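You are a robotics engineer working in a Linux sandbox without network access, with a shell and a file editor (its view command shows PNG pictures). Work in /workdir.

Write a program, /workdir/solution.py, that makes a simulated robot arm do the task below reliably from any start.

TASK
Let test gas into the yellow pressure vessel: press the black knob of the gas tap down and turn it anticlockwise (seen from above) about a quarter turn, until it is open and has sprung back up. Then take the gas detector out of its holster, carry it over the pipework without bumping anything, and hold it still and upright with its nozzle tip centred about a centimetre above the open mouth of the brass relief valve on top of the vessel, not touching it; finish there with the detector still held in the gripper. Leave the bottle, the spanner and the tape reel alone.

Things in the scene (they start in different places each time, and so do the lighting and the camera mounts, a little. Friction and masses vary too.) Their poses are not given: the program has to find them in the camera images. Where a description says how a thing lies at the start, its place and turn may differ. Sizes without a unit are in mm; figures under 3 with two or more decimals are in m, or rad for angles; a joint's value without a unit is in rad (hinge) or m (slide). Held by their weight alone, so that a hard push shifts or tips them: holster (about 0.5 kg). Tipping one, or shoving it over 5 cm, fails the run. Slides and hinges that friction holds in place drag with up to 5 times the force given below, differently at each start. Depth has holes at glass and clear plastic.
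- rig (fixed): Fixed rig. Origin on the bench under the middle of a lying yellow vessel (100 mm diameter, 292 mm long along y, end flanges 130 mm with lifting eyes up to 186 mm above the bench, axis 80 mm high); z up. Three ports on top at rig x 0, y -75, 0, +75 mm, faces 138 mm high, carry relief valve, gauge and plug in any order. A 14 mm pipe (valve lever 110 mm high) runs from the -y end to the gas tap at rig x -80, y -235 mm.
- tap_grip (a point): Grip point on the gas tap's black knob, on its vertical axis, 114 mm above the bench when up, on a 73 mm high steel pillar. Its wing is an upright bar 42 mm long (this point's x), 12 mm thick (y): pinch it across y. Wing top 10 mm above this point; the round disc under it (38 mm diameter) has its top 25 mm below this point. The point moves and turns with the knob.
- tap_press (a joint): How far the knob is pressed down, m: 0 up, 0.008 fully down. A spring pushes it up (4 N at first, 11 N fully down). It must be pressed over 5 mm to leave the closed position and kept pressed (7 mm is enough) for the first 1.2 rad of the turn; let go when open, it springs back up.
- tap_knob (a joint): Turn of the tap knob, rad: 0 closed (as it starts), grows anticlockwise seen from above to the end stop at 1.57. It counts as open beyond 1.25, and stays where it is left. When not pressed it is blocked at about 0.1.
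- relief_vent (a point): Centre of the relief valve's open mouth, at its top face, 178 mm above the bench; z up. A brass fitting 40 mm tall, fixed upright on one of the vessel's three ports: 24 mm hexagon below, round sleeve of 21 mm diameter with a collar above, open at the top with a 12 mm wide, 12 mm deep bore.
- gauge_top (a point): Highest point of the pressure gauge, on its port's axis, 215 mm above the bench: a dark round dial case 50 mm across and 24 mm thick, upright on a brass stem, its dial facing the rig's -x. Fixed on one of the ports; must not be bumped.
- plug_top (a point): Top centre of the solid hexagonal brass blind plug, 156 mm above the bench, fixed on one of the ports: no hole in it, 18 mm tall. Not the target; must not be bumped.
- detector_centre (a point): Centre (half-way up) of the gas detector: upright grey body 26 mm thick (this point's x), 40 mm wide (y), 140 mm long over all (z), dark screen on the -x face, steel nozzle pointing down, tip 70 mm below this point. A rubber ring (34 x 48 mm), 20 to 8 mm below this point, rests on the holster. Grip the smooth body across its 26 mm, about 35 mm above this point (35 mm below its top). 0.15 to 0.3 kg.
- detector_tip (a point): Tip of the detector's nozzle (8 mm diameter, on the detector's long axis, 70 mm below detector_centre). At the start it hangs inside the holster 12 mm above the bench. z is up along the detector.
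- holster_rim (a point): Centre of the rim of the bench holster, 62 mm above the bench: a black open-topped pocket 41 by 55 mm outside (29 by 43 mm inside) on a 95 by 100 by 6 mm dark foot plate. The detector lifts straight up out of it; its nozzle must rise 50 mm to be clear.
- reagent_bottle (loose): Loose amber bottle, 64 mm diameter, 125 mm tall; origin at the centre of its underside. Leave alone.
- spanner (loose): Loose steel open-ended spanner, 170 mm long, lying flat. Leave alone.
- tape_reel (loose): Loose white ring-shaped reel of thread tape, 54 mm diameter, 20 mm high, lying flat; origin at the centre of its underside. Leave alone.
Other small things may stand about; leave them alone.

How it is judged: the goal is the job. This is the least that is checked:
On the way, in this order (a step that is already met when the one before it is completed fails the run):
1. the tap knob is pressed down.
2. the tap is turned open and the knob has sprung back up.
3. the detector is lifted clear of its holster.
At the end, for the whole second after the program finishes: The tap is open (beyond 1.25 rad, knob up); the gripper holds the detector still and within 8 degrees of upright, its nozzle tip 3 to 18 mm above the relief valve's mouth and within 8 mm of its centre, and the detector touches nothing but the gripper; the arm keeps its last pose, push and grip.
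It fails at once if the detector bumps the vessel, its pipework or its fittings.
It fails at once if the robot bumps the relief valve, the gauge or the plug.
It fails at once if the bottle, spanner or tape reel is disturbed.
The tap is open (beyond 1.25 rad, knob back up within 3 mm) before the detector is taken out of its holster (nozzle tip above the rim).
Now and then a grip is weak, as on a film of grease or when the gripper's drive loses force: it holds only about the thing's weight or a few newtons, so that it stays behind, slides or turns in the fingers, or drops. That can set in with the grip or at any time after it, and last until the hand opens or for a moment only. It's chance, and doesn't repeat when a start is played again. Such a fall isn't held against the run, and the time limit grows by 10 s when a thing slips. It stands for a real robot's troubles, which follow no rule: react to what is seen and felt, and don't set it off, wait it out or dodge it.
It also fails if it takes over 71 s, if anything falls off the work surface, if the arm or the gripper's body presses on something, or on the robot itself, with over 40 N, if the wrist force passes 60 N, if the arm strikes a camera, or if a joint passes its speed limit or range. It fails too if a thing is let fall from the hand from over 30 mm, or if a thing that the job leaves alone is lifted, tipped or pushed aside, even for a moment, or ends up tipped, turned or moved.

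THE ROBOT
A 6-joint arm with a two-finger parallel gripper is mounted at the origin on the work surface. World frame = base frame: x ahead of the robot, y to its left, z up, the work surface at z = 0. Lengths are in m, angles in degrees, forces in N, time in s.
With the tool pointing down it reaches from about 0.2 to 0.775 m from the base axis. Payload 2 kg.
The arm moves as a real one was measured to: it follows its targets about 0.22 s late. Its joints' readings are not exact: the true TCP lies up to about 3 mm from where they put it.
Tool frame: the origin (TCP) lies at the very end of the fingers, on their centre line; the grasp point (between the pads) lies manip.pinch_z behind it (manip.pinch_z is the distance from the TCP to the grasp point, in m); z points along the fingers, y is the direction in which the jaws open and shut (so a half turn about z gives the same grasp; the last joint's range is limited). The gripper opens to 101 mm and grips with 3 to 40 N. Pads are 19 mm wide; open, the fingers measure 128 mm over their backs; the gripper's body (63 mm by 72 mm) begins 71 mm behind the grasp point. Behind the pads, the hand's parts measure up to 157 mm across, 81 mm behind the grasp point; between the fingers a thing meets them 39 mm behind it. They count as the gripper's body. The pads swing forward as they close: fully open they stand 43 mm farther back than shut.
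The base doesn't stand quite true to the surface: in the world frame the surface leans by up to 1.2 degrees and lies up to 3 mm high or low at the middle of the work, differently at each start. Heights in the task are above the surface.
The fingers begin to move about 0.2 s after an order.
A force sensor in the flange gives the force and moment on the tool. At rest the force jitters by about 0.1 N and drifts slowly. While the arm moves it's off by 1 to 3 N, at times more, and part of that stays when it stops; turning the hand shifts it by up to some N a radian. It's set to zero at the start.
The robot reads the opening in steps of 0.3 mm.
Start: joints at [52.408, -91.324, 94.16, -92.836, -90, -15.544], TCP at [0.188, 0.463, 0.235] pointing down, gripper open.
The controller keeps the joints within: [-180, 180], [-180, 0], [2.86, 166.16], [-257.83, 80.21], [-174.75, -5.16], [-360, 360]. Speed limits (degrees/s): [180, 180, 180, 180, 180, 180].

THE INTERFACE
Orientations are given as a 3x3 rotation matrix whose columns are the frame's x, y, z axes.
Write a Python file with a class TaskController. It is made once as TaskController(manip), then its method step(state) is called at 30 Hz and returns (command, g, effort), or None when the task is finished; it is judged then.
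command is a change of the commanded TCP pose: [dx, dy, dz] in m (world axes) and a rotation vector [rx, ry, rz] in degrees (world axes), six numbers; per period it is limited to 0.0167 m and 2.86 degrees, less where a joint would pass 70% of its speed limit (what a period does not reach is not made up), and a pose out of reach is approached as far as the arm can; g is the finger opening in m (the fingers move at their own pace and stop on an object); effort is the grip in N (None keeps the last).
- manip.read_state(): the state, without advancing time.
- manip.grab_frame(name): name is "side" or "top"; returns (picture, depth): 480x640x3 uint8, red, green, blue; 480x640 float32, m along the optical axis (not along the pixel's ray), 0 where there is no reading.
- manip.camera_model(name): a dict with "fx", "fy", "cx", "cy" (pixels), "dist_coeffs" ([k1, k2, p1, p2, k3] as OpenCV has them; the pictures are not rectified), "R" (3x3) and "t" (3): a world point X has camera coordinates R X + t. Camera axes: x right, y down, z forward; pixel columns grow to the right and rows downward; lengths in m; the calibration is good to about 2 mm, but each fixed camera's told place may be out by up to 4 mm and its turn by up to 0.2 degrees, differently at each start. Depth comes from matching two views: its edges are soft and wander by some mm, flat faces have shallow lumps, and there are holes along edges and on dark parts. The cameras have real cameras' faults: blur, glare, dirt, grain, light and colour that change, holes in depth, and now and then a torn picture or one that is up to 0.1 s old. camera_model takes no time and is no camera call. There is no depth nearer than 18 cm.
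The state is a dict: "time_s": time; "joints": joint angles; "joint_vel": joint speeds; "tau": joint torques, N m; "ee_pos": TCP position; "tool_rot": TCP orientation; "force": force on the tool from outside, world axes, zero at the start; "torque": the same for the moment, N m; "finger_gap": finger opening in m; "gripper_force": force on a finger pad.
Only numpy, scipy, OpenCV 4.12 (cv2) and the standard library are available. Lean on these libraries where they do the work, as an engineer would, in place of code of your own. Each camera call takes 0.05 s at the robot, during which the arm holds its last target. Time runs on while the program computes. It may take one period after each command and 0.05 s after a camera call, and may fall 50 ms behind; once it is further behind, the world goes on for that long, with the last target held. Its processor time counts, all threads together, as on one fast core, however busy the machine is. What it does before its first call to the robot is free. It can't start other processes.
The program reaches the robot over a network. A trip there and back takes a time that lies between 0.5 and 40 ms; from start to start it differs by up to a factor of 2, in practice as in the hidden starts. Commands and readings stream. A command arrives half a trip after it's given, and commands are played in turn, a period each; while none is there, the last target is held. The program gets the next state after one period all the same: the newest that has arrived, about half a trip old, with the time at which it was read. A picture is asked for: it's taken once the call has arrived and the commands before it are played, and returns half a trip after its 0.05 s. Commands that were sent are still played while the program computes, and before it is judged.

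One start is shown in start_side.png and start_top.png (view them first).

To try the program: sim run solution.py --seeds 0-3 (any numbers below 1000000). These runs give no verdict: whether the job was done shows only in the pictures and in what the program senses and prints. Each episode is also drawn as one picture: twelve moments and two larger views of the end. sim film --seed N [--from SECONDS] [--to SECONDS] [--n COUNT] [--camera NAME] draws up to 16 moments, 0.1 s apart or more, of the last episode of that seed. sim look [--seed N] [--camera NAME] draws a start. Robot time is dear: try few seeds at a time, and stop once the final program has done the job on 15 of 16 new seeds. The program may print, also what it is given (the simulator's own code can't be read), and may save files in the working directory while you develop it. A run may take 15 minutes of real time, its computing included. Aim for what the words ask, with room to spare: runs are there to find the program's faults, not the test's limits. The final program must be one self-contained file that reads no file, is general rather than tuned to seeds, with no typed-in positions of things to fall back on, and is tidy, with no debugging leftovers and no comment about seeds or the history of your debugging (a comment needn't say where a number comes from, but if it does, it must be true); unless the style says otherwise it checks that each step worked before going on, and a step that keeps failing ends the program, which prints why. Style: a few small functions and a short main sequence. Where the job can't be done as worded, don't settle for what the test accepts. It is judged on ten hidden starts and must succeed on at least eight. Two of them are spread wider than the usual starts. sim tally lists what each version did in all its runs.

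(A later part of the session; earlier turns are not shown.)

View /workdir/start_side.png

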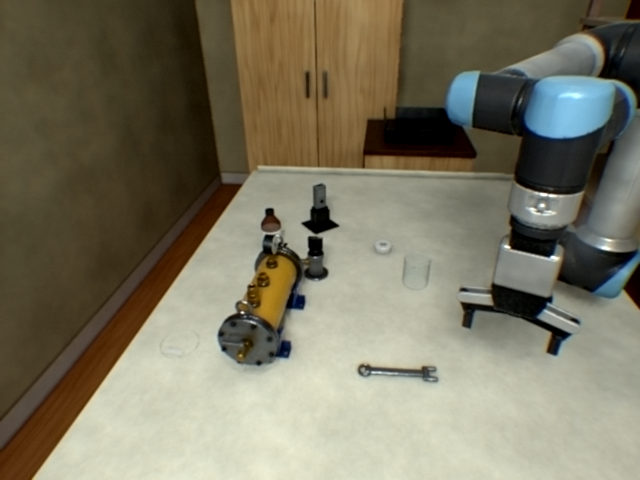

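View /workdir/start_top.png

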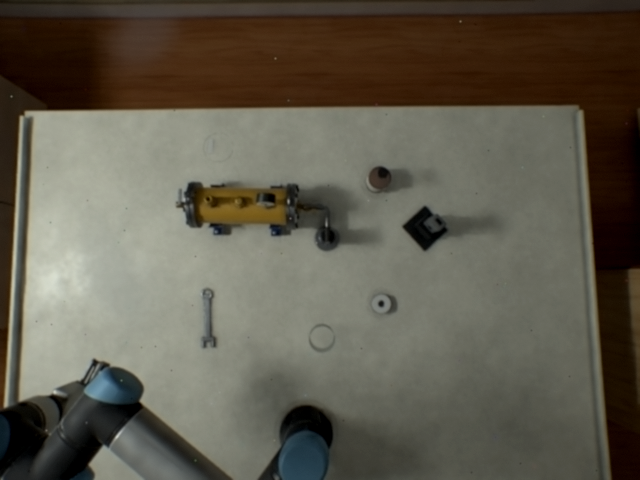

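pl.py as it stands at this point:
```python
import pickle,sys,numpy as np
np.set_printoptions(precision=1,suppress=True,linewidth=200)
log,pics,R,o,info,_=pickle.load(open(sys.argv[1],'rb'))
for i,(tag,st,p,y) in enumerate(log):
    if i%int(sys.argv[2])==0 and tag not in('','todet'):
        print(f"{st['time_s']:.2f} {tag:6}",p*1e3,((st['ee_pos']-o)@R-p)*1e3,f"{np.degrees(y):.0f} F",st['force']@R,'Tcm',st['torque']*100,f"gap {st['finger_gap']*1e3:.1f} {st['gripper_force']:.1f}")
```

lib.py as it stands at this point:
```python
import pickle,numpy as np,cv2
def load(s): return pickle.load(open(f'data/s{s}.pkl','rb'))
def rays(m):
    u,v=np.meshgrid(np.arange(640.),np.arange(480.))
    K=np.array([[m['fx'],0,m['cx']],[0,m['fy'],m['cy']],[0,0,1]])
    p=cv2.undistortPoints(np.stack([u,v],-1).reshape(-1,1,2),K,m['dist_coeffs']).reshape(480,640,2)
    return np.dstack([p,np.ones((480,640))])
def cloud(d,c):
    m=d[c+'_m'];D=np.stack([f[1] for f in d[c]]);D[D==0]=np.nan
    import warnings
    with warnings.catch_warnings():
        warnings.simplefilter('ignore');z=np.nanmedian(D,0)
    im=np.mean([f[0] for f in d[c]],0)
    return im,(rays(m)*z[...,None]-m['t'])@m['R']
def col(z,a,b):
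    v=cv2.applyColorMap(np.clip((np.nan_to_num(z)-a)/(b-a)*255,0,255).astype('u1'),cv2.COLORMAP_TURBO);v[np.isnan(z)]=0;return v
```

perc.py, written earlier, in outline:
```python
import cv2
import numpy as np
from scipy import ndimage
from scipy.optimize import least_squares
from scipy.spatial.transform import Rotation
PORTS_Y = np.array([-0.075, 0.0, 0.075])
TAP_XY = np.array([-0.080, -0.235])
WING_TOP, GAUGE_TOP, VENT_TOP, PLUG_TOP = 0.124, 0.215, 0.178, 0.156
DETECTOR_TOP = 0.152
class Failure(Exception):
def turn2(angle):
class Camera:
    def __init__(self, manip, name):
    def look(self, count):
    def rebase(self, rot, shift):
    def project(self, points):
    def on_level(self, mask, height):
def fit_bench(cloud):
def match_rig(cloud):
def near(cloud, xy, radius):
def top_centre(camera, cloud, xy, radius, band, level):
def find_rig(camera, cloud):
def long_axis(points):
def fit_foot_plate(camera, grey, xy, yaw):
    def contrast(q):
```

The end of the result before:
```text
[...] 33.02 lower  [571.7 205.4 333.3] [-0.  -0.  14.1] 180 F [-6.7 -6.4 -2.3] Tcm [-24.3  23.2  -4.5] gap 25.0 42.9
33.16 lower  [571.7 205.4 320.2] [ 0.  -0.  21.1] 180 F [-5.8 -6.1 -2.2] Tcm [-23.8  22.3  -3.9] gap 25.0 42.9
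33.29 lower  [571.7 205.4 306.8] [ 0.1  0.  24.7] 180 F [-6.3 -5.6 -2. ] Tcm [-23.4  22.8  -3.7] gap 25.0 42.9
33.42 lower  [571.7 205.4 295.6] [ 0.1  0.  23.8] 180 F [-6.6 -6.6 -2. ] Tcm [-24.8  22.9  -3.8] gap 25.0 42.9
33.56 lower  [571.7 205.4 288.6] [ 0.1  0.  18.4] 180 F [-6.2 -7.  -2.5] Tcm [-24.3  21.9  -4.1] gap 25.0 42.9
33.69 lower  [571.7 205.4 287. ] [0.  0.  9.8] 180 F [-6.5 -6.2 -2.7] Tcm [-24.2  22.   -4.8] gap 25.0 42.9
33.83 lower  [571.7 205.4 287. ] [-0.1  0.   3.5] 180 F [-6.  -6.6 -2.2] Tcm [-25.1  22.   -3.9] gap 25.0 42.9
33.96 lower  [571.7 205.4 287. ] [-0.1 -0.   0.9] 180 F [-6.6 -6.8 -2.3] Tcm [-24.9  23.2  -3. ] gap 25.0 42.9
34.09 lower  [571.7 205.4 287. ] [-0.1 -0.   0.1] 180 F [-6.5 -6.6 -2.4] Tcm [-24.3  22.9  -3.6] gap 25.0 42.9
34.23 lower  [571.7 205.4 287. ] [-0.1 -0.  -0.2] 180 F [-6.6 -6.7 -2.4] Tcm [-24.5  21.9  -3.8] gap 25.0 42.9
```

View /workdir/pics/film_18_0.png

```bash
cd /workdir; python3 pl.py data/e_583.pkl 8 | grep -v 'carry\| up \|lower' | cut -c1-150
cat > v4.py <<'E'
from lib import *
from perc import *
import sys
rows=[]
for f in sys.argv[1:]:
    log,pics,R,o,info,m=pickle.load(open(f,'rb'))
    class M:
        def camera_model(s,n): return m
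        def grab_frame(s,n): return s.fr.pop()
    mm=M();cam=Camera(mm,'side');a=[];b=[]
    for tag,st,fr in pics[2:]:
        im=fr[0][0][...,::-1];mm.fr=list(fr);g,P=cam.look(3)
        u,v=cam.project((st['ee_pos']-[0,0,.04])[None])[0].astype(int)
        sl=(slice(v-50,v+50),slice(u-40,u+40))
        a.append(cv2.resize(im[sl],None,fx=5,fy=5,interpolation=cv2.INTER_CUBIC))
        b.append(cv2.resize(col(P[sl][...,1]-st['ee_pos'][1],-.06,.06),None,fx=5,fy=5,interpolation=cv2.INTER_NEAREST))
    rows+=[np.hstack(a),np.hstack(b)]
cv2.imwrite('t.png',np.vstack(rows))
E
python3 v4.py data/e_571.pkl data/e_583.pkl
```

View /workdir/t.png

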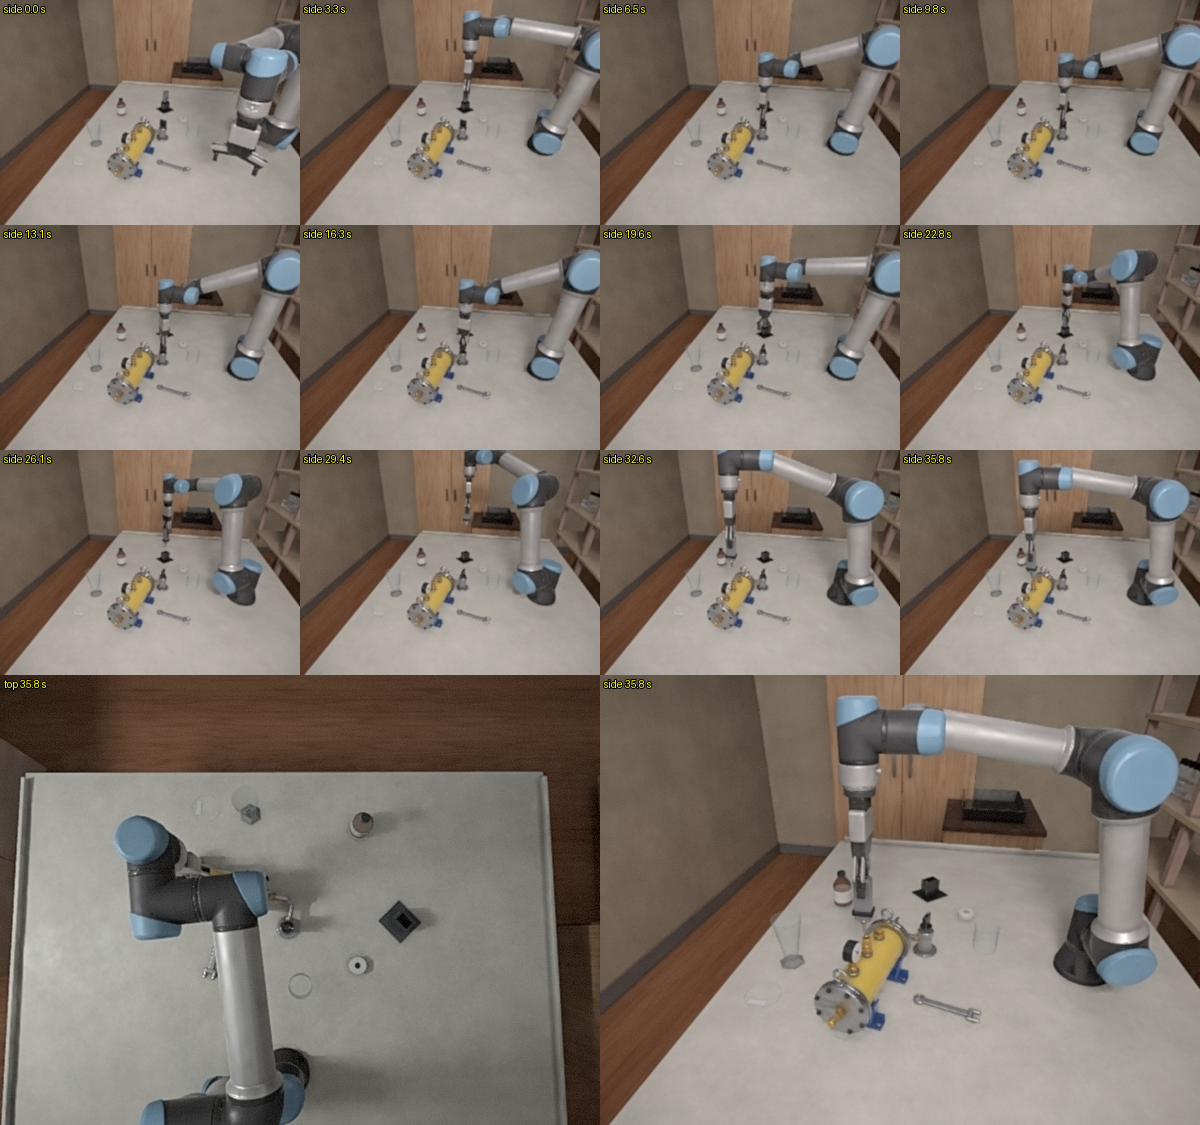

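```text
4.00 down   [570.1 -44.9 279. ] [-6.3  8.6  1. ] 16 F [-3.3 -0.3 -0.6] Tcm [-6.  -5.2  0.1] gap 39.9 0.0
4.27 down   [570.1 -44.9 256.1] [-0.7  1.  20.6] 16 F [-3.  -0.5  0.5] Tcm [-0.8 -2.4  0. ] gap 39.9 0.0
4.53 down   [570.1 -44.9 210.4] [ 0.3  0.  43. ] 16 F [-2.8 -0.3  0.7] Tcm [-0.2 -1.9 -0.9] gap 39.9 0.0
4.80 down   [570.1 -44.9 157.8] [ 0.6 -0.2 51.4] 16 F [-2.9 -0.4  0.8] Tcm [-0.1 -1.9 -1.2] gap 39.9 0.0
5.07 down   [570.1 -44.9 116.6] [ 0.7 -0.2 42. ] 16 F [-3.6 -0.8  0.2] Tcm [-0.4 -2.1 -1.3] gap 39.9 0.0
5.33 down   [570.1 -44.9 101. ] [ 0.2 -0.1 18.1] 16 F [-3.6 -0.6 -0.3] Tcm [-0.6 -2.4 -0.3] gap 39.9 0.0
5.60 down   [570.1 -44.9 101. ] [ 0.  -0.   2.3] 16 F [-3.4 -0.2 -0.1] Tcm [-0.  -2.5  0.1] gap 39.9 0.0
5.87 down   [570.1 -44.9 101. ] [-0.   0.   0.2] 16 F [-3.  -0.5  0.4] Tcm [-0.3 -2.  -1.9] gap 39.9 0.0
6.13 close  [570.1 -44.9 101. ] [0. 0. 0.] 16 F [-3.2 -0.4  0.4] Tcm [-0.2 -2.6 -1.1] gap 39.9 0.0
6.40 close  [570.1 -44.9 101. ] [ 0.5 -1.5  0.6] 16 F [ -0.5 -14.8   3.7] Tcm [-477.4  -94.7    9. ] gap 15.6 7.1
6.67 close  [570.1 -44.9 101. ] [ 0.6 -2.   0.8] 16 F [ -0.5 -13.3   3.3] Tcm [-432.2  -92.1   10. ] gap 15.0 6.7
6.93 close  [570.1 -44.9 101. ] [ 0.6 -2.   0.8] 16 F [ -0.5 -13.2   2.9] Tcm [-432.   -92.8    9.8] gap 15.0 6.7
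7.20 centre [570.1 -45.1 101. ] [ 0.6 -1.8  0.8] 16 F [ -0.5 -13.4   3. ] Tcm [-433.1  -91.8    9.9] gap 15.0 6.7
7.47 centre [570.3 -45.9 101. ] [ 0.4 -1.3  0.7] 16 F [ -0.4 -13.4   3.3] Tcm [-431.6  -90.6    9.2] gap 14.4 6.7
7.73 centre [570.5 -46.6 101. ] [ 0.4 -1.3  0.8] 16 F [ -0.5 -13.2   3.4] Tcm [-431.5  -89.8    9.1] gap 12.8 6.7
8.00 centre [570.8 -47.4 101. ] [ 0.4 -1.1  0.7] 16 F [ -0.8 -11.7   3.6] Tcm [-380.7  -75.3    9.1] gap 11.9 6.7
8.27 centre [571.  -48.1 101. ] [ 0.3 -0.7  0.6] 16 F [-1.8 -8.7  3.3] Tcm [-280.2  -44.9    8.2] gap 11.9 6.6
8.53 centre [571.1 -48.7 101. ] [ 0.2 -0.4  0.5] 16 F [-2.7 -5.9  3.7] Tcm [-186.   -17.6    7.3] gap 11.9 6.6
8.80 centre [571.2 -49.  101. ] [ 0.1 -0.3  0.4] 16 F [-3.5 -3.8  3.5] Tcm [-116.3    2.3    6.2] gap 11.9 6.6
9.07 firm   [571.2 -49.  101. ] [ 0.2 -0.3  0.4] 16 F [-4.  -2.4  4. ] Tcm [-72.9  18.6   6.8] gap 10.6 36.5
9.33 firm   [571.2 -49.  101. ] [ 0.2 -0.4  0.4] 16 F [-3.8 -2.3  4.1] Tcm [-66.3  20.6   6.4] gap 10.6 36.6
9.60 press  [571.2 -49.  100. ] [ 0.2 -0.4  1.3] 16 F [-3.8 -2.3  4.2] Tcm [-65.3  22.7   6.5] gap 10.6 36.6
9.87 press  [571.2 -49.   98.7] [ 0.2 -0.4  1.7] 16 F [-4.3 -2.5  4.9] Tcm [-63.4  31.9   5.7] gap 10.6 36.8
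10.13 press  [571.2 -49.   97.3] [ 0.2 -0.4  1.8] 16 F [-4.7 -2.4  6. ] Tcm [-59.6  45.7   6.2] gap 10.6 36.9
10.40 press  [571.2 -49.   96. ] [ 0.2 -0.4  1.9] 16 F [-4.8 -2.2  7. ] Tcm [-56.7  61.    4.4] gap 10.6 37.1
10.67 press  [571.2 -49.   94.7] [ 0.2 -0.4  2. ] 16 F [-5.3 -2.1  8.3] Tcm [-53.6  75.5   5.1] gap 10.6 37.3
10.93 press  [571.2 -49.   93.3] [ 0.3 -0.4  2. ] 16 F [-5.6 -2.2  9.3] Tcm [-51.   90.7   5.5] gap 10.6 37.4
11.20 press  [571.2 -49.   92. ] [ 0.3 -0.4  2.2] 16 F [-6.8 -1.7 13.7] Tcm [-39.1 134.4   5.2] gap 10.6 38.1
11.47 held   [571.2 -49.   92. ] [ 0.5 -0.5  1.9] 16 F [-11.4  -0.6  24.6] Tcm [  1.5 291.    4.9] gap 10.6 39.8
11.73 held   [571.2 -49.   92. ] [ 0.5 -0.5  1.9] 16 F [-12.3  -0.5  26.1] Tcm [  8.1 316.5   4.7] gap 10.6 40.1
12.00 turn   [570.7 -49.   92.7] [ 1.  -0.5  1.2] 21 F [-11.3  -1.   24.8] Tcm [  3.  296.  -11.5] gap 10.6 39.9
12.27 turn   [570.3 -49.1  93.1] [ 1.1 -0.5  1. ] 28 F [-4.9 -2.3 14.4] Tcm [-67.2  73.2 -20.5] gap 10.6 38.3
12.53 turn   [570.5 -49.3  92.9] [ 0.8 -0.5  1.3] 35 F [-0.8 -4.  10.6] Tcm [-114.   -55.7  -20.1] gap 10.6 37.6
12.80 turn   [570.7 -49.6  92.6] [ 0.7 -0.5  1.5] 41 F [-0.5 -4.1 12. ] Tcm [-117.7  -42.   -19.6] gap 10.6 37.8
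13.07 turn   [570.9 -49.9  92.6] [ 0.8 -0.5  1.5] 48 F [-1.1 -3.8 14.5] Tcm [-110.1   -8.3  -19.1] gap 10.6 38.3
13.33 turn   [571.1 -50.2  92.6] [ 0.8 -0.6  1.5] 55 F [-0.3 -3.4 14.6] Tcm [-109.    -7.7  -19. ] gap 10.6 38.3
13.60 turn   [571.4 -50.4  92.6] [ 0.8 -0.6  1.5] 62 F [ 0.1 -3.8 13.9] Tcm [-110.8  -21.8  -18.6] gap 10.6 38.2
13.87 turn   [571.8 -50.6  92.6] [ 0.7 -0.5  1.5] 69 F [ 1.  -2.8 13.8] Tcm [-104.2  -26.4  -18.8] gap 10.6 38.3
14.13 turn   [572.1 -50.8  92.6] [ 0.7 -0.6  1.5] 76 F [ 0.7 -2.5 14.6] Tcm [-95.1 -18.3 -19.7] gap 10.6 38.3
14.40 turn   [572.5 -51.   92.6] [ 0.7 -0.6  1.5] 83 F [ 1.  -1.9 14.7] Tcm [-89.5 -19.7 -19.8] gap 10.6 38.3
14.67 turn   [572.8 -51.1  92.6] [ 0.7 -0.6  1.5] 90 F [ 1.7 -1.4 14.4] Tcm [-83.2 -22.8 -19.9] gap 10.6 38.3
14.93 turn   [573.3 -51.1  92.6] [ 0.6 -0.6  1.5] 96 F [ 1.1 -0.7 14.7] Tcm [-71.6 -14.9 -19.9] gap 10.6 38.3
15.20 turned [573.7 -51.1  92.6] [ 0.6 -0.6  1.5] 102 F [ 1.6 -0.3 14. ] Tcm [-58.1  -9.9 -21.9] gap 10.6 38.3
15.47 turned [574.  -51.1  92.7] [ 0.5 -0.6  1.4] 102 F [ 0.7  0.2 15.3] Tcm [-53.7  27.4 -21.3] gap 10.6 38.4
15.73 turned [574.3 -51.   92.8] [ 0.5 -0.7  1.3] 102 F [-1.4  0.4 15.9] Tcm [-58.9  95.1 -20.7] gap 10.6 38.5
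16.00 turned [574.4 -51.   92.9] [ 0.5 -0.7  1.2] 102 F [-2.7 -0.1 15.6] Tcm [-67.7 129.7 -19.5] gap 10.6 38.5
16.27 rise   [574.4 -51.   93.6] [ 0.5 -0.6  0.6] 102 F [-3.  -0.2 14.8] Tcm [-75.4 135.6 -19.2] gap 10.6 38.4
16.53 rise   [574.4 -51.   94.9] [ 0.4 -0.6 -0.4] 102 F [-1.1 -0.5  9.4] Tcm [-89.8  75.9 -19.2] gap 10.6 37.6
16.80 rise   [574.4 -51.   96.3] [ 0.3 -0.6 -0.5] 102 F [-0.8 -0.8  8.5] Tcm [-93.2  62.3 -19.7] gap 10.6 37.4
17.07 rise   [574.4 -51.   97.6] [ 0.3 -0.6 -0.6] 102 F [-0.4 -0.9  7.2] Tcm [-96.   47.9 -18.9] gap 10.6 37.2
17.33 rise   [574.4 -51.   98.9] [ 0.3 -0.6 -0.7] 102 F [ 0.1 -0.9  5.9] Tcm [-99.2  33.2 -19. ] gap 10.6 37.1
17.60 rise   [574.4 -51.  100.3] [ 0.3 -0.6 -0.8] 102 F [ 0.9 -1.   5.2] Tcm [-101.9   18.5  -19. ] gap 10.6 36.9
17.87 rise   [574.4 -51.  101.6] [ 0.3 -0.5 -0.9] 102 F [ 1.6 -0.7  4.1] Tcm [-105.1    4.3  -19.4] gap 10.6 36.7
18.13 rise   [574.4 -51.  102.9] [ 0.2 -0.6 -0.9] 102 F [ 1.7 -1.   2.9] Tcm [-108.   -10.   -19.5] gap 10.6 36.5
18.40 open   [574.4 -51.  103.6] [ 0.1 -0.5 -1. ] 102 F [ 6.3 -2.5 -9.6] Tcm [-149.6 -160.   -19.8] gap 10.6 34.6
18.67 open   [574.4 -51.  103.6] [-0.  -0.  -0.1] 102 F [ 1.5  1.6 -0.3] Tcm [ 0.7 -3.8 -1.8] gap 28.4 0.0
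18.93 open   [574.4 -51.  103.6] [-0.  0.  0.] 102 F [ 1.5  1.6 -0.1] Tcm [-0.  -3.6 -1.9] gap 49.9 0.0
19.20 open   [574.4 -51.  103.6] [-0.  0. -0.] 102 F [ 1.5  1.6 -0.2] Tcm [-1.  -4.  -2.8] gap 49.9 0.0
19.47 open   [574.4 -51.  151.8] [ -0.2   0.  -46.9] 102 F [ 1.3  1.3 -1.3] Tcm [-0.1 -4.3 -2. ] gap 49.9 0.0
23.14 grip   [ 483.6 -439.6  107. ] [-0.   0.   0.2] 84 F [0.8 1.3 0.6] Tcm [ 0.7 -3.6 -0. ] gap 49.9 0.0
23.41 grip   [ 483.6 -439.6  107. ] [-0.  0.  0.] 84 F [0.9 1.1 0.4] Tcm [ 1.1 -5.  -1.1] gap 44.9 0.0
23.68 grip   [ 483.6 -439.6  107. ] [0.1 0.  0. ] 84 F [1.7 1.1 0.2] Tcm [ -1.7 -33.4   0.5] gap 25.9 8.8
23.94 grip   [ 483.6 -439.6  107. ] [0.1 0.  0. ] 84 F [2.1 1.2 0. ] Tcm [ -1.5 -33.2   0.8] gap 25.9 8.8
24.21 grip   [ 483.6 -439.6  107. ] [0.  0.  0.1] 84 F [0.4 1.2 0.6] Tcm [ 6.3  9.6 -2.2] gap 25.6 15.3
24.48 grip   [ 483.6 -439.6  107. ] [-0.  0.  0.] 84 F [0.9 1.2 0.5] Tcm [ 6.1  0.1 -1.7] gap 25.6 15.8
24.74 lift   [ 483.6 -439.6  109.8] [-0.   0.  -2.8] 84 F [1.1 1.3 0.4] Tcm [ 4.6 -2.  -2.4] gap 25.6 15.8
25.01 lift   [ 483.6 -439.6  130.2] [ -0.    0.2 -18.8] 84 F [ 2.2  0.6 -2.9] Tcm [ -2.2 -29.5  -2.5] gap 25.3 38.0
25.27 lift   [ 483.6 -439.6  161.6] [ -0.    0.1 -30.2] 84 F [ 1.3  1.1 -2.5] Tcm [ 0.2 -4.3 -0.6] gap 25.3 38.0
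25.54 lift   [ 483.6 -439.6  189.1] [  0.1  -0.1 -27.9] 84 F [ 1.   0.5 -3.4] Tcm [ 0.1 -4.2 -1.1] gap 25.3 38.0
25.81 lift   [ 483.6 -439.6  200. ] [  0.1  -0.1 -12.7] 84 F [ 0.6  1.3 -2.3] Tcm [-0.2 -3.3  0.3] gap 25.3 38.0
26.07 lift   [ 483.6 -439.6  200. ] [-0.   0.  -1.9] 84 F [ 1.4  0.5 -2.3] Tcm [-0.2 -3.3 -1.5] gap 25.3 38.0
```

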